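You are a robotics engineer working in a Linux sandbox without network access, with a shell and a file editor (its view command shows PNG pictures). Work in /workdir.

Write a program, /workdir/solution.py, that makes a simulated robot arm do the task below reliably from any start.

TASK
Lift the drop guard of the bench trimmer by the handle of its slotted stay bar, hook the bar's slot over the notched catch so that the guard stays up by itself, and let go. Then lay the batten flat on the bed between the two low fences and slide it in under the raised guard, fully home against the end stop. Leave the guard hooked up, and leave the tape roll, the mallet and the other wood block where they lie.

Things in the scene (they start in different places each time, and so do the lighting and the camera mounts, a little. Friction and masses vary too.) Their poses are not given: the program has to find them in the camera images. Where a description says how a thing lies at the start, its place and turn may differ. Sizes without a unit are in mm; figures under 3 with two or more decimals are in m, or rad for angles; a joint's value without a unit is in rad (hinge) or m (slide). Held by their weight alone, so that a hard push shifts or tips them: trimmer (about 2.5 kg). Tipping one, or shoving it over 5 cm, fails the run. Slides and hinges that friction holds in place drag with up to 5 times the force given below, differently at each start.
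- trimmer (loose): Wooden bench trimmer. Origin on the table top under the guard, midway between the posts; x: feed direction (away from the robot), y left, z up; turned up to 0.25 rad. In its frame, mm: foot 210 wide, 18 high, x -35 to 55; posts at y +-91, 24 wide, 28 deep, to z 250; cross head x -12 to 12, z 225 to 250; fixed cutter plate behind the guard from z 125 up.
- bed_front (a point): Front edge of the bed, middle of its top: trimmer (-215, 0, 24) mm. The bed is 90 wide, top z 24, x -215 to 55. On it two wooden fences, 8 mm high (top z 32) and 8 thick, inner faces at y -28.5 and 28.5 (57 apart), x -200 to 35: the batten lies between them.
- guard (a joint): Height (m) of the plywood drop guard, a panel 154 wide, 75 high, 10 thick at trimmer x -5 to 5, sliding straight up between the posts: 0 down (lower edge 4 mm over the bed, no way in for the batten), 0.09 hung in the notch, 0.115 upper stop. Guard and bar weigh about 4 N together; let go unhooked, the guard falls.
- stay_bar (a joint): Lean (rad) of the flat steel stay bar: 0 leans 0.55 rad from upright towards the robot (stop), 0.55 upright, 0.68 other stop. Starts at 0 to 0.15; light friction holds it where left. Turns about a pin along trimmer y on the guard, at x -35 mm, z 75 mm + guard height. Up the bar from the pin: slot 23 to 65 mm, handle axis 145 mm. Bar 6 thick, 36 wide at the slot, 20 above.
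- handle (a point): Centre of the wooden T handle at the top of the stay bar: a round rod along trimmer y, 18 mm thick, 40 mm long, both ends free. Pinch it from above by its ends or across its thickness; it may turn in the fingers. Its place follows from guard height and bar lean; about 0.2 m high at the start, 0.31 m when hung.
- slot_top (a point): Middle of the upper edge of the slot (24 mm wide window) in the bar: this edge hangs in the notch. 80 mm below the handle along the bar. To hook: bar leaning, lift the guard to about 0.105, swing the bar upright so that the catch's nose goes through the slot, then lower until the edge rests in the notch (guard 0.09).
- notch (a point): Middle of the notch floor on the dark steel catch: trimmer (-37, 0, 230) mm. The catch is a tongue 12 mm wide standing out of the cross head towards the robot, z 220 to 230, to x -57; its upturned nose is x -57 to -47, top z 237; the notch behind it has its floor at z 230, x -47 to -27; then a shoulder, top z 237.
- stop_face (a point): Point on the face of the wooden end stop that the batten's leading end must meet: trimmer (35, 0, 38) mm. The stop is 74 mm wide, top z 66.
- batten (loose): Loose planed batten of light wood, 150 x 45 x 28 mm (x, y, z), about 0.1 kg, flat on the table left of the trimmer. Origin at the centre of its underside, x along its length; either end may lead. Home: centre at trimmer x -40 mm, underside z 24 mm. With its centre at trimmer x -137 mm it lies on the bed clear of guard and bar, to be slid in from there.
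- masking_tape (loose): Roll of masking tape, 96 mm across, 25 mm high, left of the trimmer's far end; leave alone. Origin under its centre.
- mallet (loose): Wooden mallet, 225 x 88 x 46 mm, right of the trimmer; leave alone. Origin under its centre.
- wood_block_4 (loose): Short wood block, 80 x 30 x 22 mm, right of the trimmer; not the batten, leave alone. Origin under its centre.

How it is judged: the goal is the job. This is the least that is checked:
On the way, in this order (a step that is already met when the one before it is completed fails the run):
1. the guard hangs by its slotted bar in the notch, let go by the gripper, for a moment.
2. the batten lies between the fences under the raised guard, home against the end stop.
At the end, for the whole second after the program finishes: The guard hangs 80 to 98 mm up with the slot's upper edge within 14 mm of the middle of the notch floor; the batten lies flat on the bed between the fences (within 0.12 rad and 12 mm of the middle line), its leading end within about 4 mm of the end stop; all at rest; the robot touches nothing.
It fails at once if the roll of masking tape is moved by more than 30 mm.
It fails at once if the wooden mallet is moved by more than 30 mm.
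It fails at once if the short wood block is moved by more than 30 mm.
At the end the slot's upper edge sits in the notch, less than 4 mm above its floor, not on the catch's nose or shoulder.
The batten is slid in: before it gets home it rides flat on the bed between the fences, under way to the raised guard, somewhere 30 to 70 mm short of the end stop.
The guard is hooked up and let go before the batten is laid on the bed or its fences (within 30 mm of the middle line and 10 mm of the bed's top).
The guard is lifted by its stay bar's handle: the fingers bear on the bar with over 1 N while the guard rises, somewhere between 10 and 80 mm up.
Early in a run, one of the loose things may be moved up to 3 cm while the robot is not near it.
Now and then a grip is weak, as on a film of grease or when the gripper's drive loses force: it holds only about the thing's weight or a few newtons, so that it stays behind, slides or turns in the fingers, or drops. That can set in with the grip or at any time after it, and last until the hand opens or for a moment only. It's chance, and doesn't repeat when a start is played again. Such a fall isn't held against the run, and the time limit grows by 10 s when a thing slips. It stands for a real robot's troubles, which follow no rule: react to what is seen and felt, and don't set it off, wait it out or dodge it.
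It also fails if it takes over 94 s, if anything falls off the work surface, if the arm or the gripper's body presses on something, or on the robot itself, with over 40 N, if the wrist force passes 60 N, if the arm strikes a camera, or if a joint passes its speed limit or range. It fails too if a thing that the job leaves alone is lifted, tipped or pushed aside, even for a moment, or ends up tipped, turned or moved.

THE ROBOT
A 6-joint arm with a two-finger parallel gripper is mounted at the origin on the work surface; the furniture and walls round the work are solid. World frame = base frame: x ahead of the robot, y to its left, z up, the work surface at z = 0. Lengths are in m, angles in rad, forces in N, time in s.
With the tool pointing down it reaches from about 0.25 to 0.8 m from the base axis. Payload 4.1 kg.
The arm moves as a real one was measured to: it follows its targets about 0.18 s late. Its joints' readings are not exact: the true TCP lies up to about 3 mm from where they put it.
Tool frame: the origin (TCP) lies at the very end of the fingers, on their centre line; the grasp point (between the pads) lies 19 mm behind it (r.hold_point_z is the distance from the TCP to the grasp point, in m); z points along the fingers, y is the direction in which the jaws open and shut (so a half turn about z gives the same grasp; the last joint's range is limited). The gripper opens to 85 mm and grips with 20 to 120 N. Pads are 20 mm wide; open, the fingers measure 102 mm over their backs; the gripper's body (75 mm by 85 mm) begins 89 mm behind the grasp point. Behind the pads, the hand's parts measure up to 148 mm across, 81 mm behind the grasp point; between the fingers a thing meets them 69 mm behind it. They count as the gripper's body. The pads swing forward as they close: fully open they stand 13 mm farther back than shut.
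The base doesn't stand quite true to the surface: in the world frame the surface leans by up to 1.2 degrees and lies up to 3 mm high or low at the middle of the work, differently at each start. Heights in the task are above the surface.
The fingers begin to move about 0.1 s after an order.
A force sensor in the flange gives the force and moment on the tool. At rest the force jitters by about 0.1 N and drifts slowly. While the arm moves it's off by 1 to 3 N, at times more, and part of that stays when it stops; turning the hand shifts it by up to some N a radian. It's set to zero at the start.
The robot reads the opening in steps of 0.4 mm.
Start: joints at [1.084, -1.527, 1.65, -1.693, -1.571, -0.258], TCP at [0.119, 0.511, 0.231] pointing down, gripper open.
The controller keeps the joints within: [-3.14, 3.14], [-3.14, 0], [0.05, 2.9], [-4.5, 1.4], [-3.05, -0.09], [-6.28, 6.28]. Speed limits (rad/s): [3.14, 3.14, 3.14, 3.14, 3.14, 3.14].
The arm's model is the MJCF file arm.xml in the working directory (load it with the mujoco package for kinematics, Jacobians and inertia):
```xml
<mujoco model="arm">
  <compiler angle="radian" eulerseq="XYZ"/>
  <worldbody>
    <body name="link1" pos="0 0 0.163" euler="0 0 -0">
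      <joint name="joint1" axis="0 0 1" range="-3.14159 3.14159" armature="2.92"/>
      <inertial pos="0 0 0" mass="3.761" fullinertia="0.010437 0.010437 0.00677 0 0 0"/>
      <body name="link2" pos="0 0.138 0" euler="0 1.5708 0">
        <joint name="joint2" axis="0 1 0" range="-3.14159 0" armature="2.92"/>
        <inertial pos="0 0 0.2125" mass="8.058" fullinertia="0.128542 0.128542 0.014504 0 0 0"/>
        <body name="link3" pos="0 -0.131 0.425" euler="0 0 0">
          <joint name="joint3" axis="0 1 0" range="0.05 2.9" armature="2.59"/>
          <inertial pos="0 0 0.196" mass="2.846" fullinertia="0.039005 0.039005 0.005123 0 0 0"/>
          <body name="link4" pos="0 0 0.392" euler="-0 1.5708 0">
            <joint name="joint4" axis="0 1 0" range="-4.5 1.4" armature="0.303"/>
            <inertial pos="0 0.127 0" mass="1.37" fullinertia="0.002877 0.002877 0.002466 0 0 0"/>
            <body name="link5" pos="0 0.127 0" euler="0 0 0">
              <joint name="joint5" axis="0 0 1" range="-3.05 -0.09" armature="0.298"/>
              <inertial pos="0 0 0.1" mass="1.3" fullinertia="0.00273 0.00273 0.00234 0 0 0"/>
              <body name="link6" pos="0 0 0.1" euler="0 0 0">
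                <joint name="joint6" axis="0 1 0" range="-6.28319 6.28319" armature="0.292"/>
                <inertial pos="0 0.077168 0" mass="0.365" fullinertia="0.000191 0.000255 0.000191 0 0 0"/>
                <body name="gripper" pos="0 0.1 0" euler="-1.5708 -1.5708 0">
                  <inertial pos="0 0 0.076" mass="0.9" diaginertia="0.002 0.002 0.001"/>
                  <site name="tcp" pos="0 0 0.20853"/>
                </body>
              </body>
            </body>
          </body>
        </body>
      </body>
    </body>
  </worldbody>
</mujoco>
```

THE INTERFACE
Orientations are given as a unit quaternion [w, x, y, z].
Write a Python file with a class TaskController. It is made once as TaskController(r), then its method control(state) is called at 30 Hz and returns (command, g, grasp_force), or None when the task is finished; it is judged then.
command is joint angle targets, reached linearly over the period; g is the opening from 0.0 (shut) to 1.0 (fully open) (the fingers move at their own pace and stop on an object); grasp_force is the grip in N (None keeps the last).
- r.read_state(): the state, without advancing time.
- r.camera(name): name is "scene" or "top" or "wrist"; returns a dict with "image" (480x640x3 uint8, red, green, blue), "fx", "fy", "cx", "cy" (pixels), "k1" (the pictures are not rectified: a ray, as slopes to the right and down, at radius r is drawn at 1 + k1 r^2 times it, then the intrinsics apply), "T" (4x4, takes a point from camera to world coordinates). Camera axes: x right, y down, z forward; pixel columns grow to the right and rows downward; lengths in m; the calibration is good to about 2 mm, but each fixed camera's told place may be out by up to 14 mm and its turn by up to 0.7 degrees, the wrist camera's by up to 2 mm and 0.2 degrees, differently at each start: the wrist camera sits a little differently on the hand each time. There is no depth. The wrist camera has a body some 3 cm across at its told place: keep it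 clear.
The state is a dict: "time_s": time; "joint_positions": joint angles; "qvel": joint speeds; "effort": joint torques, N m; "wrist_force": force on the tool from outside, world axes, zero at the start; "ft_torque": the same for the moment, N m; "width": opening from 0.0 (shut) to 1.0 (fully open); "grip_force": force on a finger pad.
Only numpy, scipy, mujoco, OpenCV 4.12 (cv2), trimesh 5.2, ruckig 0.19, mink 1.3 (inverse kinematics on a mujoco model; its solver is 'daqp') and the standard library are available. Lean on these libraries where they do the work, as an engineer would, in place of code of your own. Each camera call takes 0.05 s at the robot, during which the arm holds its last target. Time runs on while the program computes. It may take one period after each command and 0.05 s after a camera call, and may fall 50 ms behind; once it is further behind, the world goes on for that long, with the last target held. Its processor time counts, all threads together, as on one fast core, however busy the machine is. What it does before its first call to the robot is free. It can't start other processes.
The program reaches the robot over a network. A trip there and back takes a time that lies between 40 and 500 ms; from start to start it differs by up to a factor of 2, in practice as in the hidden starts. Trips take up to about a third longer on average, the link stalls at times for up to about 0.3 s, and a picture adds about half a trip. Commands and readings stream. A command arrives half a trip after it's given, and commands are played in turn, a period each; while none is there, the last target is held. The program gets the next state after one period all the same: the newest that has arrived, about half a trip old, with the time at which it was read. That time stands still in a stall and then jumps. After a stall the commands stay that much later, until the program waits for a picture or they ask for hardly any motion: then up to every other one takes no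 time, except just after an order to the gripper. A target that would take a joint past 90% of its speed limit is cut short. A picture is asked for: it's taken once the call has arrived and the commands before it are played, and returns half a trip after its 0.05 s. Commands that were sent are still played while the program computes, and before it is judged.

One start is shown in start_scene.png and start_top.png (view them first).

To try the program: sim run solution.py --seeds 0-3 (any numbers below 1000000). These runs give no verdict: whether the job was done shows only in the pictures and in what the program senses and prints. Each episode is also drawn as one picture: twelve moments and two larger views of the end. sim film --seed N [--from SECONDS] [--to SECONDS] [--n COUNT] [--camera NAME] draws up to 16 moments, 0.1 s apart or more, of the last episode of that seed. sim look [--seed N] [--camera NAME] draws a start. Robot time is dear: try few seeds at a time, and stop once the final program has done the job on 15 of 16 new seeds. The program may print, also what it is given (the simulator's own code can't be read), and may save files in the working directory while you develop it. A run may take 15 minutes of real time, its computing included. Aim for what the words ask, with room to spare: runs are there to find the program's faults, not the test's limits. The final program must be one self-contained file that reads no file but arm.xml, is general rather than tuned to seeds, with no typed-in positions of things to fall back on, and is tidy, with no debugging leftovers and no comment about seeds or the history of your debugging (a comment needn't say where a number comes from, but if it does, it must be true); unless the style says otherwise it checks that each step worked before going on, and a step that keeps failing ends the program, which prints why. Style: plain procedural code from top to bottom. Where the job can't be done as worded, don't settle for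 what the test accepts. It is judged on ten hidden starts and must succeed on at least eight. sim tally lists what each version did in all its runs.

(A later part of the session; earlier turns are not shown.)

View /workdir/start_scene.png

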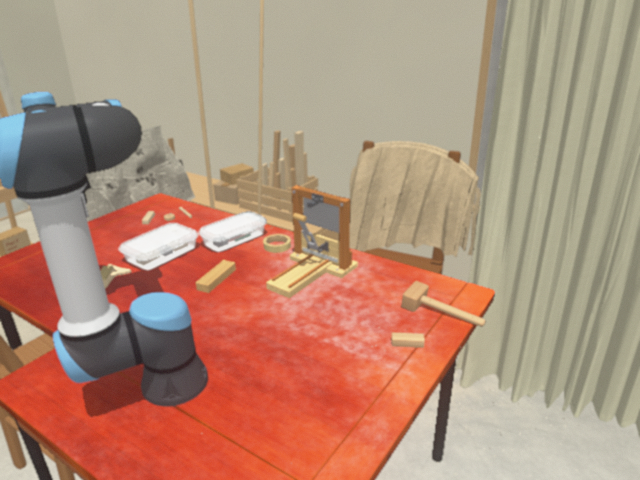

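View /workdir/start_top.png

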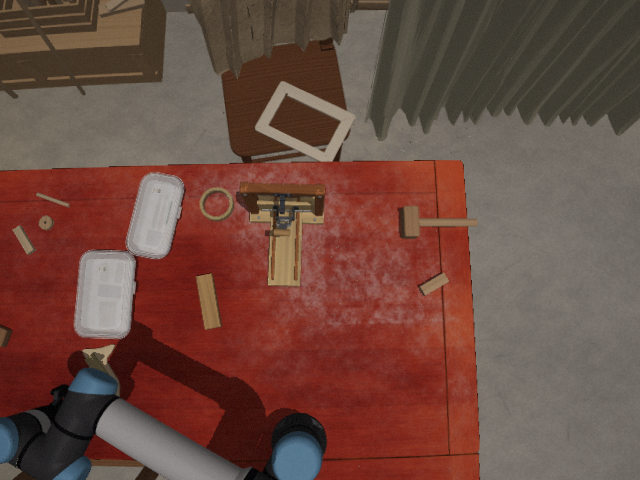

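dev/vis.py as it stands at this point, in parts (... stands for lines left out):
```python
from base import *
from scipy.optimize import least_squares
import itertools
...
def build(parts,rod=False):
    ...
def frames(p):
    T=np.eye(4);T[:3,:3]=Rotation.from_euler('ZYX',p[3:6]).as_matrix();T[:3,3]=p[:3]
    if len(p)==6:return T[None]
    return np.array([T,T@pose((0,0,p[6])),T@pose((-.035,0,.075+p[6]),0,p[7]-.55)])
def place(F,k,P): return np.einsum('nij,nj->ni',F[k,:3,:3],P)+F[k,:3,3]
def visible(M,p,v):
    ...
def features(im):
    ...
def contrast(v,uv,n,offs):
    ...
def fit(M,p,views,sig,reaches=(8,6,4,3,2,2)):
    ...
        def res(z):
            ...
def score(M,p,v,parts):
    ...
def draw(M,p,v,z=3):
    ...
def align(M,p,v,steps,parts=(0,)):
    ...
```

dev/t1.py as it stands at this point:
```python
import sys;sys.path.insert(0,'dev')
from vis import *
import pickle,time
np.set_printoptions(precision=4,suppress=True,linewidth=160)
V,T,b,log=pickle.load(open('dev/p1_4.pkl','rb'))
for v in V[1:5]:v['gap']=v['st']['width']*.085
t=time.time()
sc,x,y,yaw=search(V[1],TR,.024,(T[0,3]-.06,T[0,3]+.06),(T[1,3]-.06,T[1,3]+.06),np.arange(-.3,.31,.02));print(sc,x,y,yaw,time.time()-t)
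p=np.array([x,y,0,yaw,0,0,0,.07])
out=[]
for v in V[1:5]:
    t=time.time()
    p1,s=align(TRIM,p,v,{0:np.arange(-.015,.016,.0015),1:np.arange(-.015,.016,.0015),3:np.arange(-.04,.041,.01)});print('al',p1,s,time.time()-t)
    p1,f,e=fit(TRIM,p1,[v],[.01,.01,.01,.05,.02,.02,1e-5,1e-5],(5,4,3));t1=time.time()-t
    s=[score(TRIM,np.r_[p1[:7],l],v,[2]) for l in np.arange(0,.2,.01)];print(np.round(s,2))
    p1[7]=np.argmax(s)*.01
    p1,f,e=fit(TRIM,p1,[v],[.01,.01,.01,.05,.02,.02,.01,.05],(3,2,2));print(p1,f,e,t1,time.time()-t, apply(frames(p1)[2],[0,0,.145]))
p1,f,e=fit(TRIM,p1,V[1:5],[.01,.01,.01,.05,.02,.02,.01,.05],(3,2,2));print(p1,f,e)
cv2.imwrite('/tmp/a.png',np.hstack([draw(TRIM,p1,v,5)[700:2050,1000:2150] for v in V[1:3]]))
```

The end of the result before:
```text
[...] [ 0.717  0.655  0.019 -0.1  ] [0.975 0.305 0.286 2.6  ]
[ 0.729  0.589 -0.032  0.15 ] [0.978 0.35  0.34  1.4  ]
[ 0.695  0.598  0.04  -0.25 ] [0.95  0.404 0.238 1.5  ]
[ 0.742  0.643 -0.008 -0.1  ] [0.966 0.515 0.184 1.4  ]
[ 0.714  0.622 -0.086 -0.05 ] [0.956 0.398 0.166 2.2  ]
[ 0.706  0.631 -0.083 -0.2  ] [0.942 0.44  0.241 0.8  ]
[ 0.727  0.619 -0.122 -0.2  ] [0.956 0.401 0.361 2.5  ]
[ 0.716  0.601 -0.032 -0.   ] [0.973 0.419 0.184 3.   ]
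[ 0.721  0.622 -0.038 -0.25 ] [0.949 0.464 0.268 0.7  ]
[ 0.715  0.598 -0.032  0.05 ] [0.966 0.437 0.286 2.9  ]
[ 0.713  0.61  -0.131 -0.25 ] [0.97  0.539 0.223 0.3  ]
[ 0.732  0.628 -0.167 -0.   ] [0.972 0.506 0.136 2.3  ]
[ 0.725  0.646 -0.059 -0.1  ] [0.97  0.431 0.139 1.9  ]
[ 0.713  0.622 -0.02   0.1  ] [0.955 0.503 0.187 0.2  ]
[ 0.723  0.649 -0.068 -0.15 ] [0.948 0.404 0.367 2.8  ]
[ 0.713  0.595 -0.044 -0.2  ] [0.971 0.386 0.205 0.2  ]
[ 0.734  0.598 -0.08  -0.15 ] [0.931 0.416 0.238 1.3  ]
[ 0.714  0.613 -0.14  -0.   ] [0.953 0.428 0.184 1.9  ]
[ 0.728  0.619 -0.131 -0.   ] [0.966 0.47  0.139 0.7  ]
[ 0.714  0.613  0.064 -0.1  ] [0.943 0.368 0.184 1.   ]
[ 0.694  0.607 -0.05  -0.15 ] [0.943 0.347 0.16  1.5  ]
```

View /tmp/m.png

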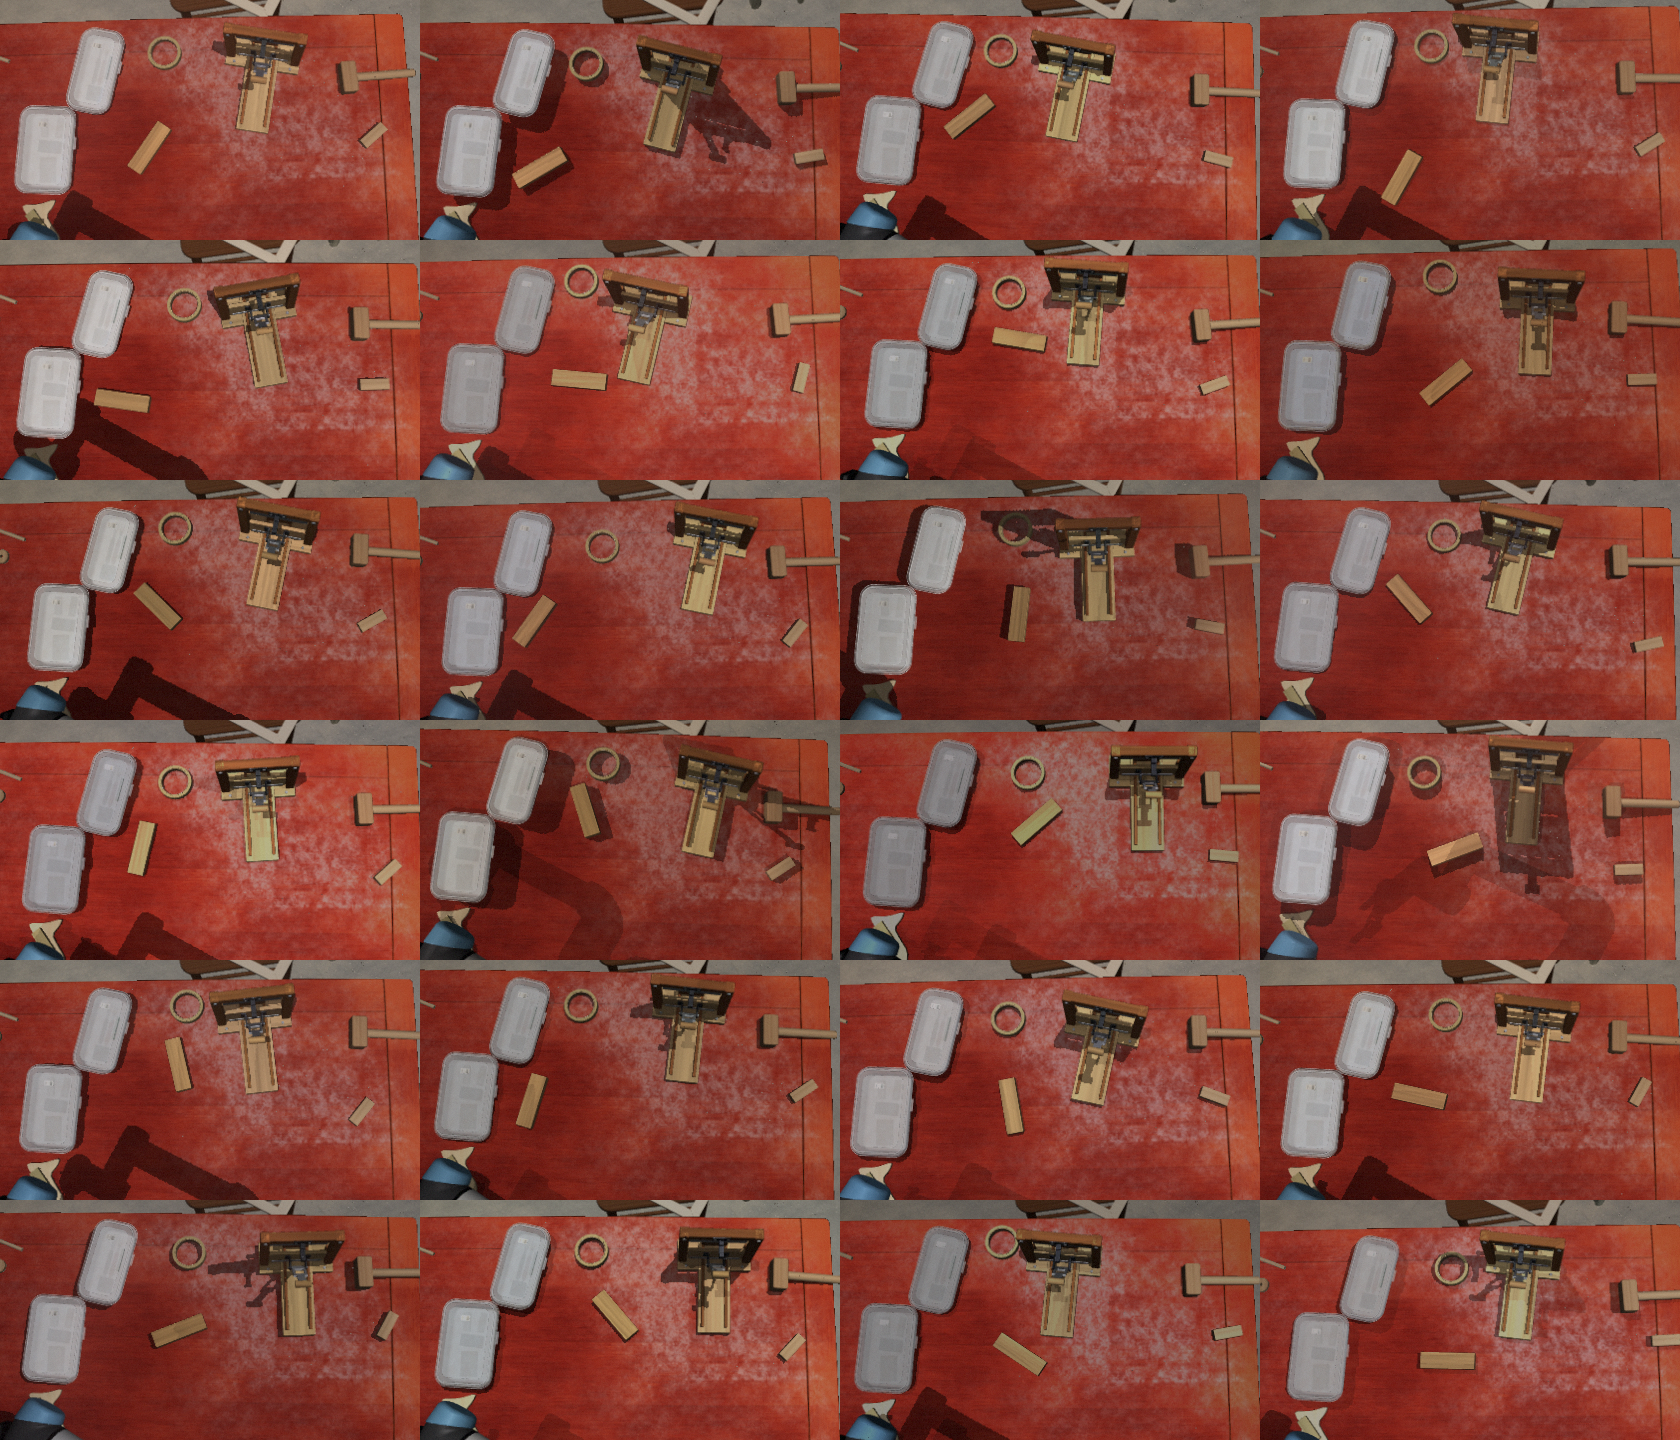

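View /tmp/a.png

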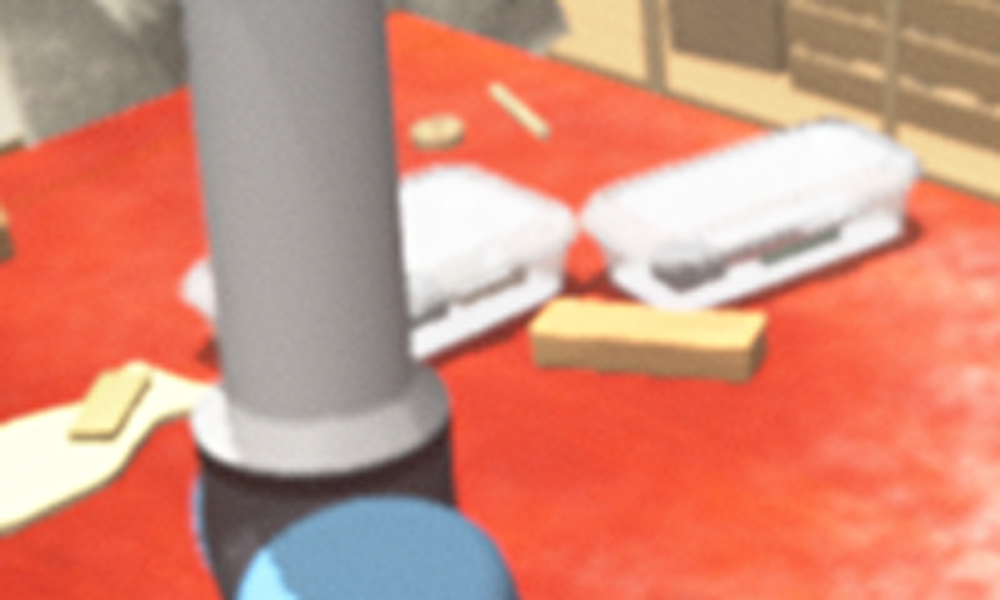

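```bash
cd /workdir; cat > solution.py <<'E'
"""Hook up the bench trimmer's drop guard, then slide the batten home under it.

Things are found roughly by colour in the top camera and exactly by fitting their edges in the
wrist camera. The steps are generators that yield one command per control period; job(), at the
bottom, lists them in order.

A thing's placement is the vector (x, y, z, yaw, pitch, roll); the trimmer's has the guard's
height and the stay bar's lean after that.
"""
import itertools
from collections import deque
from types import SimpleNamespace

import cv2
import mink
import mujoco
import numpy as np
import ruckig
from scipy.optimize import least_squares
from scipy.spatial.transform import Rotation

cv2.setNumThreads(1)

PERIOD = 1 / 30
TRIES = 4
X, Y, Z, YAW, PITCH, ROLL, GUARD, LEAN = range(8)

# Gripper
FULL_GAP = 0.085
PAD_HALF_WIDTH = 0.010
GRIP_FORCE = 25.0

# Trimmer, in its own frame; boxes are (x0, x1, y0, y1, z0, z1) in mm
FRAME_BOXES = [
    (-35, 55, -105, 105, 0, 18),                                      # foot
    (-215, 55, -45, 45, 0, 24),                                       # bed
    (-200, 35, 28.5, 36.5, 24, 32), (-200, 35, -36.5, -28.5, 24, 32),  # fences
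    (-14, 14, 79, 103, 18, 250), (-14, 14, -103, -79, 18, 250),       # posts
    (-12, 12, -79, 79, 225, 250),                                     # cross head
    (14, 17, -76, 76, 125, 225),                                      # cutter plate
    (35, 49, -37, 37, 24, 66),                                        # end stop
    (-57, -12, -6, 6, 220, 230),                                      # catch
    (-57, -47, -6, 6, 230, 237), (-27, -12, -6, 6, 230, 237),         # its nose and shoulder
]
GUARD_BOXES = [(-5, 5, -77, 77, 28, 103)]
BAR_BOXES = [(-3, 3, 12, 18, 0, 75), (-3, 3, -18, -12, 0, 75), (-3, 3, -12, 12, 0, 23),
             (-3, 3, -12, 12, 65, 75), (-3, 3, -10, 10, 75, 138)]
FRAME_PART, GUARD_PART, BAR_PART = range(3)
PIN = np.array([-0.035, 0, 0.075])
NOTCH = np.array([-0.037, 0, 0.230])
UPRIGHT = 0.55
SLOT_TOP = 0.065
HANDLE, HANDLE_RADIUS, HANDLE_LENGTH = 0.145, 0.009, 0.040
BED_TOP, FENCE_Y, STOP_X = 0.024, 0.0285, 0.035
LIFT_HEIGHT, LIFT_LEAN = 0.111, 0.06
HUNG_HEIGHT, HUNG_LEAN = 0.090, 0.52

# Batten
BATTEN_LENGTH, BATTEN_WIDTH, BATTEN_HEIGHT = 0.150, 0.045, 0.028
LAY_X = -0.137

# Outlines seen from above, as rectangles (x0, x1, half width)
TRIMMER_OUTLINE = [(-0.215, 0, 0.045), (-0.035, 0, 0.105)]
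BATTEN_OUTLINE = [(-BATTEN_LENGTH / 2, BATTEN_LENGTH / 2, BATTEN_WIDTH / 2)]


class Failure(Exception):
    """The job can't go on."""


# ---------------------------------------------------------------- geometry

def pose(xyz=(0, 0, 0), yaw=0.0, pitch=0.0, roll=0.0):
    T = np.eye(4)
    T[:3, :3] = Rotation.from_euler("ZYX", [yaw, pitch, roll]).as_matrix()
    T[:3, 3] = xyz
    return T


def hand(xyz, tilt=0.0):
    """Tool pointing down and by `tilt` towards +x, jaws along y, camera on the -x side."""
    return pose(xyz, pitch=np.pi - tilt)


def apply(T, points):
    return np.asarray(points) @ T[:3, :3].T + T[:3, 3]


def part_poses(placement):
    """World poses of a thing's parts: the batten, or the trimmer's frame, guard and bar."""
    T = pose(placement[:3], *placement[3:6])
    if len(placement) == 6:
        return T[None]
    guard = T @ pose((0, 0, placement[GUARD]))
    return np.array([T, guard, guard @ pose(PIN, pitch=placement[LEAN] - UPRIGHT)])


def base_pose(placement):
    return part_poses(placement)[0]


def with_bar(trimmer, height, lean):
    return np.r_[trimmer[:6], height, lean]


def span(half, step):
    return np.arange(-half, half + step / 2, step)


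# ---------------------------------------------------------------- vision: coarse search

def project(view, points):
    local = (points - view["T"][:3, 3]) @ view["T"][:3, :3]
    slope = local[..., :2] / local[..., 2:]
    slope = slope * (1 + view["k1"] * (slope ** 2).sum(-1, keepdims=True))
    return slope * [view["fx"], view["fy"]] + [view["cx"], view["cy"]]


def picture(bot, name):
    """A camera's picture, with maps of shading and hue ("tones") and of wood colour."""
    view = dict(bot.robot.camera(name))
    smooth = cv2.GaussianBlur(view["image"].astype(np.float32), (0, 0), 0.7)
    r, g, b = cv2.split(smooth + 4)
    view["wood"] = np.clip((g / r - 0.5) / 0.15, 0, 1) * np.clip((0.88 - b / g) / 0.1, 0, 1)
    r, g, b = cv2.split(np.sqrt(smooth + 10))
    view["tones"] = cv2.merge([(r + g + b) / 3, 2 * (r - g), 2 * (g - b)])
    view["tool"], view["gap"] = tool_pose(bot.q), max(bot.gap, finger_gap(bot))
    return view


def plan_view(view, layer, xs, ys, z):
    """A map of the picture, redrawn on a level grid at height z; rows run along x."""
    points = np.stack(np.meshgrid(xs, ys, [z], indexing="ij"), -1)[:, :, 0]
    return cv2.remap(view[layer], project(view, points).astype(np.float32), None, cv2.INTER_LINEAR)


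def find_wood_shape(view, outline, z, x_range, y_range, yaws):
    """Best (score, x, y, yaw) for a patch of wood of this outline with bare table round it."""
    cell = 0.003
    half = int(np.abs(outline).max() / cell) + 14
    xs, ys = (np.arange(lo - half * cell, hi + half * cell, cell) for lo, hi in (x_range, y_range))
    plan = plan_view(view, "wood", xs, ys, z)
    a, b = np.mgrid[-half:half + 1, -half:half + 1] * cell
    found = []
    for yaw in yaws:
        x, y = a * np.cos(yaw) + b * np.sin(yaw), b * np.cos(yaw) - a * np.sin(yaw)
        outside = np.min([np.max([x0 - x, x - x1, abs(y) - w], 0) for x0, x1, w in outline], 0)
        body, rim = outside < 0, (outside > cell) & (outside < 7 * cell)
        template = (body / body.sum() - rim / rim.sum()).astype(np.float32)
        score = cv2.matchTemplate(plan, template, cv2.TM_CCORR)
        i, j = np.unravel_index(score.argmax(), score.shape)
        found.append((score[i, j], xs[i + half], ys[j + half], yaw))
    return max(found)


def find_batten_top(view, centre, z):
    """Best (score, x, y, yaw) for the four edges of the batten's top, near `centre` at height z."""
    cell, half = 0.0015, 110
    offsets = np.arange(-half, half + 1) * cell
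    plan = np.dstack([plan_view(view, layer, centre[0] + offsets, centre[1] + offsets, z)
                      for layer in ("tones", "wood")])
    length, width = round(BATTEN_LENGTH / cell), round(BATTEN_WIDTH / cell)
    found = []
    for yaw in np.arange(0, np.pi, 0.035):
        turn = cv2.getRotationMatrix2D((half, half), np.degrees(yaw), 1)
        turned = cv2.warpAffine(plan, turn, plan.shape[:2], flags=cv2.WARP_INVERSE_MAP + cv2.INTER_LINEAR)
        score = cv2.blur(turned[..., 3], (width, length))
        for axis, size, stroke in ((0, length, (width - 5, 1)), (1, width, (1, length - 9))):
            step = np.gradient(cv2.blur(turned[..., :3], stroke), axis=axis)
            edge = np.tanh(2 * np.linalg.norm(step, axis=-1))
            score = score * np.sqrt(np.roll(edge, size // 2, axis) * np.roll(edge, -size // 2, axis))
        inner = score[length // 2:-length // 2, length // 2:-length // 2]
        i, j = np.array(np.unravel_index(inner.argmax(), inner.shape)) + length // 2
        dy, dx = (turn @ [j, i, 1] - half) * cell
        found.append((inner.max(), centre[0] + dx, centre[1] + dy, yaw))
    return max(found)


# ---------------------------------------------------------------- vision: edge fitting

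def edge_model(parts, with_handle=False):
    """Solids for ray casting, and points on their edges: rows of (part, point, along, outward)."""
    spec, edges = mujoco.MjSpec(), []
    for part, boxes in enumerate(parts):
        body = spec.worldbody.add_body(mocap=True)
        for box in np.reshape(boxes, (-1, 3, 2)) / 1000:
            centre, half = box.mean(1), np.ptp(box, axis=1) / 2
            body.add_geom(type=mujoco.mjtGeom.mjGEOM_BOX, pos=centre, size=half)
            for axis, a, b in itertools.product(range(3), (-1, 1), (-1, 1)):
                outward, along = np.roll([0, a, b], axis), np.eye(3)[axis]
                for u in np.linspace(-1, 1, int(half[axis] / 0.003) + 2)[1:-1]:
                    edges.append([part, *(centre + half * (outward + u * along)), *along, *outward])
    if with_handle:
        end = HANDLE_LENGTH / 2
        body.add_geom(type=mujoco.mjtGeom.mjGEOM_CYLINDER, size=[HANDLE_RADIUS, 0, 0],
                      fromto=[0, -end, HANDLE, 0, end, HANDLE])
        for angle, side in itertools.product(np.arange(24) * np.pi / 12, (-1, 1)):
            c, s = np.cos(angle), np.sin(angle)
            edges.append([BAR_PART, HANDLE_RADIUS * c, side * end, HANDLE + HANDLE_RADIUS * s,
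                          -s, 0, c, c, side, s])
    solids = spec.compile()
    return SimpleNamespace(solids=solids, data=mujoco.MjData(solids), edges=np.array(edges),
                           with_handle=with_handle)


TRIMMER = edge_model([FRAME_BOXES, GUARD_BOXES, BAR_BOXES], with_handle=True)
BATTEN = edge_model([[(-75, 75, -22.5, 22.5, 0, 28)]])


def handle_contour(bar, eye):
    """Edge rows for the two lines where sight grazes the round handle."""
    x, _, z = apply(np.linalg.inv(bar), eye) - [0, 0, HANDLE]
    angles = np.arctan2(z, x) + np.array([-1, 1]) * np.arccos(HANDLE_RADIUS / np.hypot(x, z))
    return [[BAR_PART, HANDLE_RADIUS * c, y, HANDLE + HANDLE_RADIUS * s, 0, 1, 0, c, 0, s]
            for c, s in zip(np.cos(angles), np.sin(angles)) for y in span(0.017, 0.002)]


def to_world(poses, part, points):
    return np.einsum("nij,nj->ni", poses[part, :3, :3], points) + poses[part, :3, 3]


def behind_gripper(view, points):
    to_tool = np.linalg.inv(view["tool"])
    eye = apply(to_tool, view["T"][:3, 3])
    rays = apply(to_tool, points) - eye
    hidden = np.zeros(len(points), bool)
    for side in (-1.2 * PAD_HALF_WIDTH, 1.2 * PAD_HALF_WIDTH):
        share = (side - eye[0]) / np.minimum(rays[:, 0], -1e-9)
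        _, y, z = (eye + share[:, None] * rays).T
        hidden |= (share < 1) & (z < 0.003) & ((abs(y) > view["gap"] / 2 - 0.002) | (z < -0.08))
    return hidden


def visible_edges(model, placement, view, parts):
    """The edge points in the wrist camera's sight: their part, point, pixel and image normal."""
    poses, eye, edges = part_poses(placement), view["T"][:3, 3].copy(), model.edges
    if model.with_handle:
        edges = np.vstack([edges, handle_contour(poses[BAR_PART], eye)])
    edges = edges[np.isin(edges[:, 0], parts)]
    part, point, along, outward = edges[:, 0].astype(int), edges[:, 1:4], edges[:, 4:7], edges[:, 7:]

    model.data.mocap_pos[:] = poses[:, :3, 3]
    model.data.mocap_quat[:] = Rotation.from_matrix(poses[:, :3, :3]).as_quat(scalar_first=True)
    mujoco.mj_kinematics(model.solids, model.data)
    rays = to_world(poses, part, point - 1e-4 * outward) - eye
    distance = np.linalg.norm(rays, axis=1)
    hit, geom = np.zeros(len(rays)), np.zeros(len(rays), np.int32)
    mujoco.mj_multiRay(model.solids, model.data, eye, (rays / distance[:, None]).ravel(),
                       None, True, -1, geom, hit, None, len(rays), 10.0)

    world = to_world(poses, part, point)
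    pixel = project(view, world)
    tangent = project(view, to_world(poses, part, point + 0.001 * along)) - pixel
    size = np.linalg.norm(tangent, axis=1)
    seen = ((hit < 0) | (hit > distance - 0.002)) & ~behind_gripper(view, world) & (size > 0.25)
    seen &= (pixel > 8).all(1) & (pixel < np.array(view["image"].shape[1::-1]) - 8).all(1)
    if seen.sum() < 10:
        raise Failure("the wrist camera doesn't have the work in sight")
    return part[seen], point[seen], pixel[seen], tangent[seen, ::-1] * [1, -1] / size[seen, None]


def contrast(view, pixel, normal, offsets):
    """Strength of the step in tone across each edge point, at each offset along its normal."""
    step = 0
    for sideways, sign in itertools.product((-1.5, 0, 1.5), (-1, 1)):
        start = pixel + sideways * normal[:, ::-1] * [1, -1]
        where = start[:, None] + (offsets + 0.6 * sign)[:, None] * normal[:, None]
        step = step + sign * cv2.remap(view["tones"], where.astype(np.float32), None, cv2.INTER_LINEAR)
    return np.linalg.norm(step, axis=-1) / 3


def align(model, placement, view, parts, grid):
    """Try every combination of the changes in `grid` and keep the one with the most contrast."""
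    part, point, pixel, normal = visible_edges(model, placement, view, parts)
    reach = 40
    strength = np.minimum(contrast(view, pixel, normal, span(reach, 1.0)), 1.5)
    strength = cv2.GaussianBlur(strength, (5, 1), 1)
    nudged = [project(view, to_world(part_poses(placement + 1e-4 * unit), part, point))
              for unit in np.eye(len(placement))[list(grid)]]
    pixels_per_unit = ((nudged - pixel) * normal).sum(-1) / 1e-4
    changes = np.array(list(itertools.product(*grid.values())))
    column = np.clip(np.rint(changes @ pixels_per_unit).astype(int) + reach, 0, 2 * reach)
    best = placement.copy()
    best[list(grid)] += changes[strength[np.arange(len(part)), column].mean(1).argmax()]
    return best


def fit(model, placement, view, parts, free, reaches=(4, 3, 2, 2)):
    """Pull the model's edges onto the picture's; `free` gives the spread of each value to fit.

    Returns the placement and, for each part, the share of its edge points that found an edge.
    """
    spread = np.diag([free.get(i, 0.0) for i in range(len(placement))])[list(free)]
    start, change = placement, np.zeros(len(free))
    for reach in reaches:
        part, point, pixel, normal = visible_edges(model, start + change @ spread, view, parts)
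        offsets = span(reach, 0.25)
        strength = contrast(view, pixel, normal, offsets)
        inner = strength[:, 1:-1]
        peak = (inner >= strength[:, :-2]) & (inner > strength[:, 2:]) & (inner > 0.25)
        appeal = peak * np.sqrt(inner) * np.exp(-(offsets[1:-1] / reach) ** 2)
        found = appeal.max(1) > 0
        target = pixel + offsets[1 + appeal.argmax(1), None] * normal

        def misses(change):
            world = to_world(part_poses(start + change @ spread), part, point)
            return ((project(view, world) - target) * normal).sum(1)

        change = least_squares(lambda c: np.r_[misses(c)[found] * 4 / reach, c], change,
                               loss="cauchy", max_nfev=6).x
    good = found & (abs(misses(change)) < 1.2)
    return start + change @ spread, [good[part == p].sum() / max((part == p).sum(), 1) for p in parts]


def fit_frame(view, trimmer, with_tilt):
    """The trimmer's placement from its fixed parts, or None if they aren't near where expected."""
    grid = {X: span(0.015, 0.0015), Y: span(0.015, 0.0015), YAW: span(0.04, 0.01)}
    free = {X: 0.01, Y: 0.01, Z: 0.01, YAW: 0.05} | ({PITCH: 0.02, ROLL: 0.02} if with_tilt else {})
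    trimmer = align(TRIMMER, trimmer, view, [FRAME_PART], grid)
    trimmer, (share,) = fit(TRIMMER, trimmer, view, [FRAME_PART], free, reaches=(5, 4, 3, 2, 2))
    return trimmer if share > 0.68 else None


def fit_bar(view, trimmer):
    """The guard's height and the bar's lean, or None if they aren't near where expected."""
    trimmer, shares = fit(TRIMMER, trimmer, view, [GUARD_PART, BAR_PART],
                          {GUARD: 0.005, LEAN: 0.05}, reaches=(3, 2, 2))
    return trimmer if shares[1] > 0.6 else None


def find_resting_bar(view, trimmer):
    """Like fit_bar, searching all the ways the guard can rest: down, in the notch or on the catch."""
    def score(candidate):
        part, _, pixel, normal = visible_edges(TRIMMER, candidate, view, [GUARD_PART, BAR_PART])
        strength = np.minimum(contrast(view, pixel, normal, span(1.0, 1.0)).max(1), 1)
        return sum(strength[part == p].sum() / max((part == p).sum(), 1) for p in (GUARD_PART, BAR_PART))

    rests = [(0.0, 0.0, 0.36), (HUNG_HEIGHT, 0.40, 0.66), (0.0985, 0.16, 0.44), (0.097, 0.62, 0.69)]
    candidates = [with_bar(trimmer, height, lean)
                  for height, least, most in rests for lean in np.arange(least, most, 0.012)]
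    return fit_bar(view, max(candidates, key=score))


def fit_batten(view, centre, trimmer):
    """The batten's placement near `centre`, on the table or the bed or askew on it; else None."""
    frame = base_pose(trimmer)
    local = apply(np.linalg.inv(frame), [*centre[:2], trimmer[Z]])
    near_bed = abs(local[Y]) < 0.15
    results = []
    for level in (0.0, BED_TOP / 2, BED_TOP, BED_TOP + 0.008) if near_bed else (0.0,):
        z = apply(frame, [local[X], local[Y], level])[Z]
        score, x, y, yaw = find_batten_top(view, centre, z + BATTEN_HEIGHT)
        results.append((score, x, y, z, trimmer[YAW] + (yaw - trimmer[YAW] + np.pi / 2) % np.pi - np.pi / 2))
    batten = np.r_[max(results)[1:], 0, 0]
    free = {X: 0.01, Y: 0.01, Z: 0.005, YAW: 0.05} | ({PITCH: 0.02, ROLL: 0.02} if near_bed else {})
    batten, (share,) = fit(BATTEN, batten, view, [0], free)
    return batten if share > 0.55 else None


# ---------------------------------------------------------------- motion

ARM = mink.Configuration(mujoco.MjModel.from_xml_path("arm.xml"))
TOOL_TASK = mink.FrameTask("tcp", "site", position_cost=1.0, orientation_cost=1.0)
ARM_LIMITS = [mink.ConfigurationLimit(ARM.model)]
READY_POSTURE = np.array([-0.2, -1.5, 1.6, -1.7, -1.57, -3.3])  # elbow up, camera towards the base


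def tool_pose(q):
    ARM.update(q)
    return ARM.get_transform_frame_to_world("tcp", "site").as_matrix()


def joints_for(target, q):
    ARM.update(q)
    TOOL_TASK.set_target(mink.SE3.from_matrix(target))
    for _ in range(60):
        if np.linalg.norm(TOOL_TASK.compute_error(ARM)) < 2e-5:
            return ARM.q.copy()
        step = mink.solve_ik(ARM, [TOOL_TASK], 1.0, "daqp", 1e-6, limits=ARM_LIMITS)
        ARM.integrate_inplace(step, 0.4 / max(np.abs(step).max(), 0.4))
    raise Failure(f"the arm can't reach {np.round(target[:3, 3], 3)}")


def progress(seconds_at_speed, ramp):
    """Shares of the way, one per period, for a smooth move that takes `ramp` s to gain speed."""
    speed = 1 / max(seconds_at_speed, 1e-3)
    request, plan = ruckig.InputParameter(1), ruckig.Trajectory(1)
    request.current_position, request.target_position = [0.0], [1.0]
    request.max_velocity, request.max_acceleration = [speed], [speed / ramp]
    request.max_jerk = [speed / ramp / 0.15]
    ruckig.Ruckig(1).calculate(request, plan)
    return [plan.at_time(min(t, plan.duration))[0][0]
            for t in np.arange(PERIOD, plan.duration + PERIOD, PERIOD)]


def tick(bot):
    yield bot.q, bot.gap / FULL_GAP, GRIP_FORCE


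def pause(bot, seconds):
    for _ in range(round(seconds / PERIOD)):
        yield from tick(bot)


def finger_gap(bot):
    return bot.state["width"] * FULL_GAP


def force(bot, samples=3):
    return np.mean(list(bot.forces)[-samples:], axis=0)


def arrived(bot):
    return np.abs(bot.state["joint_positions"] - bot.q).max() < 0.001


def settle(bot):
    for _ in range(round(2.0 / PERIOD)):
        if arrived(bot):
            return
        yield from tick(bot)


def travel(bot, target, posture=None):
    """A fast move through free space, straight in joint space."""
    start, goal = bot.q, joints_for(target, bot.q if posture is None else posture)
    for share in progress((abs(goal - start) / [1.1, 1.1, 1.1, 1.4, 1.4, 2.2]).max(), ramp=0.5):
        bot.q = start + share * (goal - start)
        yield from tick(bot)


def follow(bot, path, speed, stop=None):
    """Move the tool along path(0..1). If stop() turns true, halt there and return False."""
    step = np.linalg.inv(path(0.0)) @ path(1.0)
    length = max(np.linalg.norm(step[:3, 3]), 0.15 * Rotation.from_matrix(step[:3, :3]).magnitude())
    shares = progress(length / speed, ramp=0.1 + 1.2 * speed)
    for share in shares + [None] * (round(2.0 / PERIOD) if stop else 0):
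        if stop and stop():
            yield from halt(bot)
            return False
        if share is not None:
            bot.q = joints_for(path(share), bot.q)
        elif arrived(bot):
            break
        yield from tick(bot)
    return True


def halt(bot):
    """Take back the commands that ran ahead of the arm's last reported place."""
    start, goal = bot.q, np.array(bot.state["joint_positions"])
    for share in np.linspace(0.2, 1, 5):
        bot.q = start + share * (goal - start)
        yield from tick(bot)
    yield from pause(bot, 0.4)


def move(bot, target, speed, stop=None):
    """A straight move of the tool."""
    start = tool_pose(bot.q)
    turn = Rotation.from_matrix(start[:3, :3].T @ target[:3, :3]).as_rotvec()

    def path(share):
        T = start + share * (target - start)
        T[:3, :3] = start[:3, :3] @ Rotation.from_rotvec(share * turn).as_matrix()
        return T

    return (yield from follow(bot, path, speed, stop))


def back_off(bot, distance):
    yield from move(bot, tool_pose(bot.q) @ pose((0, 0, -distance)), 0.15)


def pressed(bot, limit, direction=None):
    """A test for the wrist force (along `direction`, if given) changing by `limit` from now."""
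    rest = force(bot, 6)
    if direction is None:
        return lambda: np.linalg.norm(force(bot) - rest) > limit
    return lambda: (force(bot) - rest) @ direction > limit


def holds(bot, width):
    return abs(finger_gap(bot) - width) < 0.004


def grip(bot, width):
    """Close the fingers; True if they have stopped on something this wide."""
    bot.gap = 0.0
    for _ in range(round(2.5 / PERIOD)):
        yield from tick(bot)
        if bot.state["grip_force"] > GRIP_FORCE / 2 or finger_gap(bot) < width - 0.01:
            break
    yield from pause(bot, 0.3)
    return holds(bot, width)


def release(bot, gap):
    bot.gap = gap
    for _ in range(round(2.0 / PERIOD)):
        yield from tick(bot)
        if finger_gap(bot) > gap - 0.004:
            break


def look(bot):
    yield from pause(bot, 0.45)
    return picture(bot, "wrist")


# ---------------------------------------------------------------- the guard

def spot_trimmer(bot):
    """Rough placement of the trimmer, from the top camera."""
    score, x, y, yaw = find_wood_shape(picture(bot, "top"), TRIMMER_OUTLINE, BED_TOP,
                                       (0.35, 0.85), (-0.4, 0.4), span(0.3, 0.05))
    if score < 0.4:
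        raise Failure("the top camera doesn't show the trimmer")
    return np.array([x, y, 0, yaw, 0, 0, 0, 0])


def survey(bot, trimmer):
    """Measure the trimmer, guard and bar from a place that has all of it in sight."""
    bot.gap = FULL_GAP
    for x, tilt in ((-0.168, 0.52), (-0.15, 0.42), (-0.19, 0.58)):
        yield from travel(bot, base_pose(trimmer) @ hand((x, 0, 0.355), tilt), READY_POSTURE)
        view = yield from look(bot)
        around = [(value - 0.07, value + 0.07) for value in trimmer[:2]]
        trimmer = trimmer.copy()
        trimmer[[X, Y, YAW]] = find_wood_shape(view, TRIMMER_OUTLINE, trimmer[Z] + BED_TOP, *around,
                                               trimmer[YAW] + span(0.14, 0.02))[1:]
        seen = fit_frame(view, trimmer, with_tilt=True)
        if seen is not None and (seen := find_resting_bar(view, seen)) is not None:
            return seen
    raise Failure("the wrist camera can't make out the trimmer and its stay bar")


def is_hooked(trimmer):
    frame, _, bar = part_poses(trimmer)
    miss = apply(np.linalg.inv(frame) @ bar, [0, 0, SLOT_TOP]) - NOTCH
    return abs(miss[X]) < 0.010 and abs(miss[Z]) < 0.0035


def handle_grasp(trimmer):
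    """Tool in line with the bar, the handle's ends between the pads."""
    return part_poses(trimmer)[BAR_PART] @ hand((0, 0, HANDLE - 0.021))


def take_handle(bot, trimmer):
    """Grip the handle after a second look from close by. Returns the trimmer, or None."""
    yield from move(bot, handle_grasp(trimmer) @ pose((0, 0, -0.055)), 0.2)
    view = yield from look(bot)
    seen = fit_frame(view, trimmer, with_tilt=False)
    if seen is None or (seen := fit_bar(view, seen)) is None:
        print("the handle isn't where it was seen before")
        return None
    bot.gap = HANDLE_LENGTH + 0.024
    if (yield from move(bot, handle_grasp(seen), 0.07, pressed(bot, 8))):
        if (yield from grip(bot, HANDLE_LENGTH)):
            return seen
    print("the fingers missed the handle")
    return None


def steer_bar(bot, trimmer, height, lean, speed, limit):
    """Take the held bar from where `trimmer` has it to this height and lean; False if held up."""
    hold = np.linalg.inv(part_poses(trimmer)[BAR_PART]) @ tool_pose(bot.q)
    change = with_bar(trimmer, height, lean) - trimmer
    blocked = pressed(bot, limit)
    return (yield from follow(bot, lambda share: part_poses(trimmer + share * change)[BAR_PART] @ hold,
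                              speed, lambda: blocked() or not holds(bot, HANDLE_LENGTH)))


def see_held_bar(bot, trimmer):
    """Where guard and bar really are while the hand holds them; None if they've got away."""
    view = yield from look(bot)
    if not holds(bot, HANDLE_LENGTH):
        return None
    x, _, z = apply(np.linalg.inv(base_pose(trimmer)) @ view["tool"], [0, 0, -0.021]) - PIN
    angle = np.arcsin(np.clip(x / HANDLE, -1, 1))
    expected = with_bar(trimmer, z - HANDLE * np.cos(angle), UPRIGHT + angle)
    grid = {GUARD: np.arange(-0.024, 0.005, 0.001), LEAN: span(0.1, 0.005)}
    return fit_bar(view, align(TRIMMER, expected, view, [GUARD_PART, BAR_PART], grid))


def hang_guard(bot, trimmer):
    """With the handle in hand: lift, swing the slot over the catch, lower into the notch."""
    lean = LIFT_LEAN if trimmer[GUARD] < HUNG_HEIGHT / 2 else trimmer[LEAN]
    yield from steer_bar(bot, trimmer, LIFT_HEIGHT, lean, 0.07, limit=14)
    seen = yield from see_held_bar(bot, trimmer)
    if seen is not None and seen[GUARD] > LIFT_HEIGHT - 0.005:
        yield from steer_bar(bot, seen, LIFT_HEIGHT, HUNG_LEAN, 0.04, limit=6)
        seen = yield from see_held_bar(bot, trimmer)
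    if seen is None:
        print("the handle slipped out of the fingers")
    elif abs(seen[LEAN] - HUNG_LEAN) < 0.08:
        yield from steer_bar(bot, seen, HUNG_HEIGHT + 0.001, HUNG_LEAN, 0.02, limit=9)
    else:
        print("the bar didn't get over the notch: setting the guard down for a new grip")
        if seen[LEAN] < 0.2:
            yield from steer_bar(bot, seen, 0.003, LIFT_LEAN, 0.06, limit=12)


def hook_guard(bot, trimmer):
    """Returns the trimmer's placement once the guard is seen hanging by itself."""
    trimmer = yield from survey(bot, trimmer)
    for _ in range(TRIES):
        held = yield from take_handle(bot, trimmer)
        if held is not None:
            yield from hang_guard(bot, held)
        yield from release(bot, HANDLE_LENGTH + 0.024)
        yield from back_off(bot, 0.055)
        trimmer = yield from survey(bot, trimmer)
        if is_hooked(trimmer):
            return trimmer
        print(f"the guard isn't hooked: height {trimmer[GUARD]:.3f} m, lean {trimmer[LEAN]:.2f} rad")
    raise Failure("the guard won't stay hooked up")


# ---------------------------------------------------------------- the batten

def spot_batten(bot, trimmer):
    """Rough placement of the batten on the table, from the top camera; None if it isn't seen."""
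    score, x, y, yaw = find_wood_shape(picture(bot, "top"), BATTEN_OUTLINE, BATTEN_HEIGHT,
                                       (0.2, 0.75), (trimmer[Y], 0.5), span(1.55, 0.1))
    return np.array([x, y, 0, yaw, 0, 0]) if score > 0.7 else None


def on_trimmer(batten, trimmer):
    """The batten's pose in the trimmer's frame."""
    return np.linalg.inv(base_pose(trimmer)) @ base_pose(batten)


def between_fences(batten, trimmer):
    ends = apply(on_trimmer(batten, trimmer), [[-BATTEN_LENGTH / 2, 0, 0], [BATTEN_LENGTH / 2, 0, 0]])
    return (abs(ends[:, Y]).max() < FENCE_Y - BATTEN_WIDTH / 2 + 0.002
            and abs(ends[:, Z].mean() - BED_TOP) < 0.005)


def gap_to_stop(batten, trimmer):
    return STOP_X - apply(on_trimmer(batten, trimmer), [BATTEN_LENGTH / 2, 0, 0])[X]


def see_batten(bot, guess, trimmer):
    """Measure the batten from above `guess`, and the trimmer anew if it's in the same picture."""
    bot.gap = FULL_GAP
    x, y, _ = on_trimmer(guess, trimmer)[:3, 3]
    if abs(y) < 0.1:
        station = base_pose(trimmer) @ hand((min(x - 0.03, -0.17), y, 0.17), 0.3)
    else:
        station = pose(guess[:3], guess[YAW]) @ hand((0.02, 0, 0.15))
    yield from travel(bot, station)
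    view = yield from look(bot)
    if abs(y) < 0.1 and (seen := fit_frame(view, trimmer, with_tilt=False)) is not None:
        trimmer = seen
    return fit_batten(view, guess, trimmer), trimmer


def search_batten(bot, trimmer):
    """Look on the bed, and if it isn't there get out of the top camera's way and ask that."""
    on_bed = np.r_[apply(base_pose(trimmer), [LAY_X, 0, BED_TOP]), trimmer[YAW], 0, 0]
    batten, trimmer = yield from see_batten(bot, on_bed, trimmer)
    if batten is None:
        yield from travel(bot, base_pose(trimmer) @ hand((-0.2, -0.25, 0.3)))
        yield from pause(bot, 0.3)
        guess = spot_batten(bot, trimmer)
        if guess is not None:
            yield from travel(bot, base_pose(trimmer) @ hand((-0.25, 0, 0.3)))
            batten, trimmer = yield from see_batten(bot, guess, trimmer)
    if batten is None:
        raise Failure("the batten can't be found lying flat")
    return batten, trimmer


def carry_batten(bot, batten, trimmer):
    """Pick the batten up and lay it on the bed. Returns about where it is when the hand is empty."""
    frame = base_pose(trimmer)
    hold = hand((0, 0, 0.010))  # high enough for the fingertips to clear the fences
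    lying = pose(batten[:3], batten[YAW])
    bot.gap = BATTEN_WIDTH + 0.020
    yield from move(bot, pose((0, 0, 0.05)) @ lying @ hold, 0.2)
    yield from settle(bot)
    if (yield from move(bot, lying @ hold, 0.06, pressed(bot, 8))) and (yield from grip(bot, BATTEN_WIDTH)):
        x, y, z = on_trimmer(batten, trimmer)[:3, 3]
        clear = max(BED_TOP + 0.022, z + 0.015)
        turn = batten[YAW] - trimmer[YAW]
        route = [(pose((x, y, clear), turn), 0.1), (pose((min(x, LAY_X), y, clear), turn), 0.15),
                 (pose((LAY_X, 0, clear)), 0.2)]
        blocked = pressed(bot, 20)
        for waypoint, speed in route:
            if not (yield from move(bot, frame @ waypoint @ hold, speed,
                                    lambda: blocked() or not holds(bot, BATTEN_WIDTH))):
                print("the batten didn't get to the bed")
                break
        if holds(bot, BATTEN_WIDTH):
            yield from pause(bot, 0.2)
            below = tool_pose(bot.q)
            below[:3, 3] -= (clear + 0.003 - (BED_TOP if arrived_over_bed(bot, frame) else 0)) * frame[:3, Z]
            yield from move(bot, below, 0.009, pressed(bot, 3, frame[:3, Z]))
    else:
        print("the fingers missed the batten")
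    left = tool_pose(bot.q) @ np.linalg.inv(hold)
    yield from release(bot, BATTEN_WIDTH + 0.020)
    yield from back_off(bot, 0.06)
    return np.r_[left[:2, 3], batten[Z], np.arctan2(left[1, 0], left[0, 0]), 0, 0]


def arrived_over_bed(bot, frame):
    return abs(apply(np.linalg.inv(frame), tool_pose(bot.q)[:3, 3])[Y]) < 0.06


def lay_batten(bot, guess, trimmer):
    """Returns the placements of batten and trimmer once the batten is seen between the fences."""
    for attempt in range(TRIES + 1):
        batten, trimmer = yield from see_batten(bot, guess, trimmer)
        if batten is None:
            batten, trimmer = yield from search_batten(bot, trimmer)
        if between_fences(batten, trimmer):
            return batten, trimmer
        if attempt < TRIES:
            guess = yield from carry_batten(bot, batten, trimmer)
    raise Failure("the batten won't lie between the fences")


def push_batten(bot, batten, trimmer):
    """Push the batten's trailing end with the fingertips until the end stop is felt."""
    frame, tilt = base_pose(trimmer), 0.2
    x, y, _ = apply(on_trimmer(batten, trimmer), [-BATTEN_LENGTH / 2, 0, 0])
    home = STOP_X - BATTEN_LENGTH

    def touching(end_x, side, above=0.0):
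        return frame @ hand((end_x - PAD_HALF_WIDTH, side, BED_TOP + 0.012 + above), tilt)

    bot.gap = 0.012
    yield from move(bot, touching(x - 0.010, y, above=0.04), 0.2)
    yield from settle(bot)
    if not (yield from move(bot, touching(x - 0.010, y), 0.06, pressed(bot, 8))):
        print("the fingers met something on the way down behind the batten")
    elif (yield from move(bot, touching(home - 0.005, 0), 0.05, pressed(bot, 8))):
        yield from pause(bot, 0.2)
        if (yield from move(bot, touching(home + 0.005, 0), 0.003, pressed(bot, 3, -frame[:3, X]))):
            print("the end stop wasn't felt")
    yield from move(bot, pose(-0.015 * frame[:3, X]) @ tool_pose(bot.q), 0.06)
    yield from back_off(bot, 0.05)


def slide_batten(bot, batten, trimmer):
    """Returns the trimmer's placement once the batten is seen against the end stop."""
    for _ in range(TRIES):
        yield from push_batten(bot, batten, trimmer)
        guess = np.r_[apply(base_pose(trimmer), [-0.075, 0, BED_TOP]), trimmer[YAW], 0, 0]
        batten, trimmer = yield from see_batten(bot, guess, trimmer)
        if batten is None or not between_fences(batten, trimmer):
            raise Failure("after the push the batten isn't seen between the fences")
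        if gap_to_stop(batten, trimmer) < 0.0025:
            return trimmer
        print(f"the batten is {gap_to_stop(batten, trimmer) * 1000:.0f} mm short of the end stop")
    raise Failure("the batten won't go home")


# ---------------------------------------------------------------- the job

def job(bot):
    trimmer = spot_trimmer(bot)
    batten = spot_batten(bot, trimmer)
    trimmer = yield from hook_guard(bot, trimmer)
    if batten is None:
        batten, trimmer = yield from search_batten(bot, trimmer)
    batten, trimmer = yield from lay_batten(bot, batten, trimmer)
    trimmer = yield from slide_batten(bot, batten, trimmer)
    trimmer = yield from survey(bot, trimmer)
    if not is_hooked(trimmer):
        raise Failure("the guard has come off its catch")
    print("done: the guard is hooked up and the batten is home")


class TaskController:
    def __init__(self, r):
        self.bot = SimpleNamespace(robot=r, state=None, q=None, gap=FULL_GAP, forces=deque(maxlen=6))
        self.steps = job(self.bot)

    def control(self, state):
        self.bot.state = state
        self.bot.forces.append(state["wrist_force"])
        if self.bot.q is None:
            self.bot.q = np.array(state["joint_positions"])
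        try:
            return next(self.steps, None)
        except Failure as why:
            print(f"giving up: {why}")
            return None
E
cat > dev/wrap.py <<'E'
import sys,pickle,time,inspect,os,json
sys.path.insert(0,'/workdir')
import numpy as np
import solution as S
np.set_printoptions(precision=4,suppress=True,linewidth=200)
REC=dict(views=[],log=[],fits=[],marks=[]);B=[None]
CFG=json.load(open('dev/cfg.json')) if os.path.exists('dev/cfg.json') else {}
def now():return B[0].state['time_s']
def wrap(name):
    f=getattr(S,name)
    if inspect.isgeneratorfunction(f):
        def g(*a,**k):
            t=now();REC['marks'].append((t,name));r=yield from f(*a,**k)
            if name in VERB:print(f'{t:.1f}-{now():.1f} {name} ->',r)
            return r
    else:
        def g(*a,**k):
            r=f(*a,**k)
            if name=='picture':REC['views'].append({k:v for k,v in r.items() if k not in('wood','tones')}|dict(name=a[1],t=now()))
            elif name=='fit':REC['fits'].append((len(REC['views'])-1,r[0],a[3],r[1],a[1]));print(f'   v{len(REC["views"])-1} fit',a[3],r[0],np.round(r[1],2))
            else:print('  ',name,r)
            return r
    setattr(S,name,g)
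VERB=['steer_bar','grip','hook_guard','carry_batten','push_batten']
for n in VERB+['picture','fit','gap_to_stop','move','release','survey','see_batten','halt']:wrap(n)
class TaskController(S.TaskController):
    def control(s,st):
        B[0]=s.bot
        try: c=super().control(st)
        except Exception:
            import traceback;traceback.print_exc(file=sys.stdout);c=None
        REC['log'].append((st,s.bot.q,s.bot.gap))
        if c is None or st['time_s']>92:
            n=len([f for f in os.listdir('dev') if f.startswith('rec')])
            pickle.dump(REC,open(f'dev/rec{n}.pkl','wb'));print('saved',n);return None
        return c
E
python - <<'E'
import solution as S,pickle,numpy as np,time
from types import SimpleNamespace as N
np.set_printoptions(precision=4,suppress=True,linewidth=200)
V,T,b,log=pickle.load(open('dev/p1_4.pkl','rb'))
def pic(v):
    q=S.joints_for(v['tcp'],S.READY_POSTURE) if 'tcp' in v else S.READY_POSTURE
    return S.picture(N(robot=N(camera=lambda n:v),q=q,gap=.085,state={'width':1}),'x')
v=pic(V[2]);t=time.time()
tr=S.fit_frame(v,np.array([.65,-.15,0,-.2,0,0,0,0]),True);print(tr,time.time()-t)
tr=S.find_resting_bar(v,tr);print(tr,time.time()-t)
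t=time.time();print(S.fit_batten(pic(V[6]),np.array([.49,.31]),tr),time.time()-t)
E
```

```text
[ 0.6449 -0.1455 -0.001  -0.2182  0.0098 -0.0059  0.      0.    ] 0.10449743270874023
[ 0.6449 -0.1455 -0.001  -0.2182  0.0098 -0.0059 -0.0005  0.1097] 0.18715286254882812
[ 0.4688  0.3402 -0.0011 -1.1046  0.      0.    ] 0.31175732612609863
```

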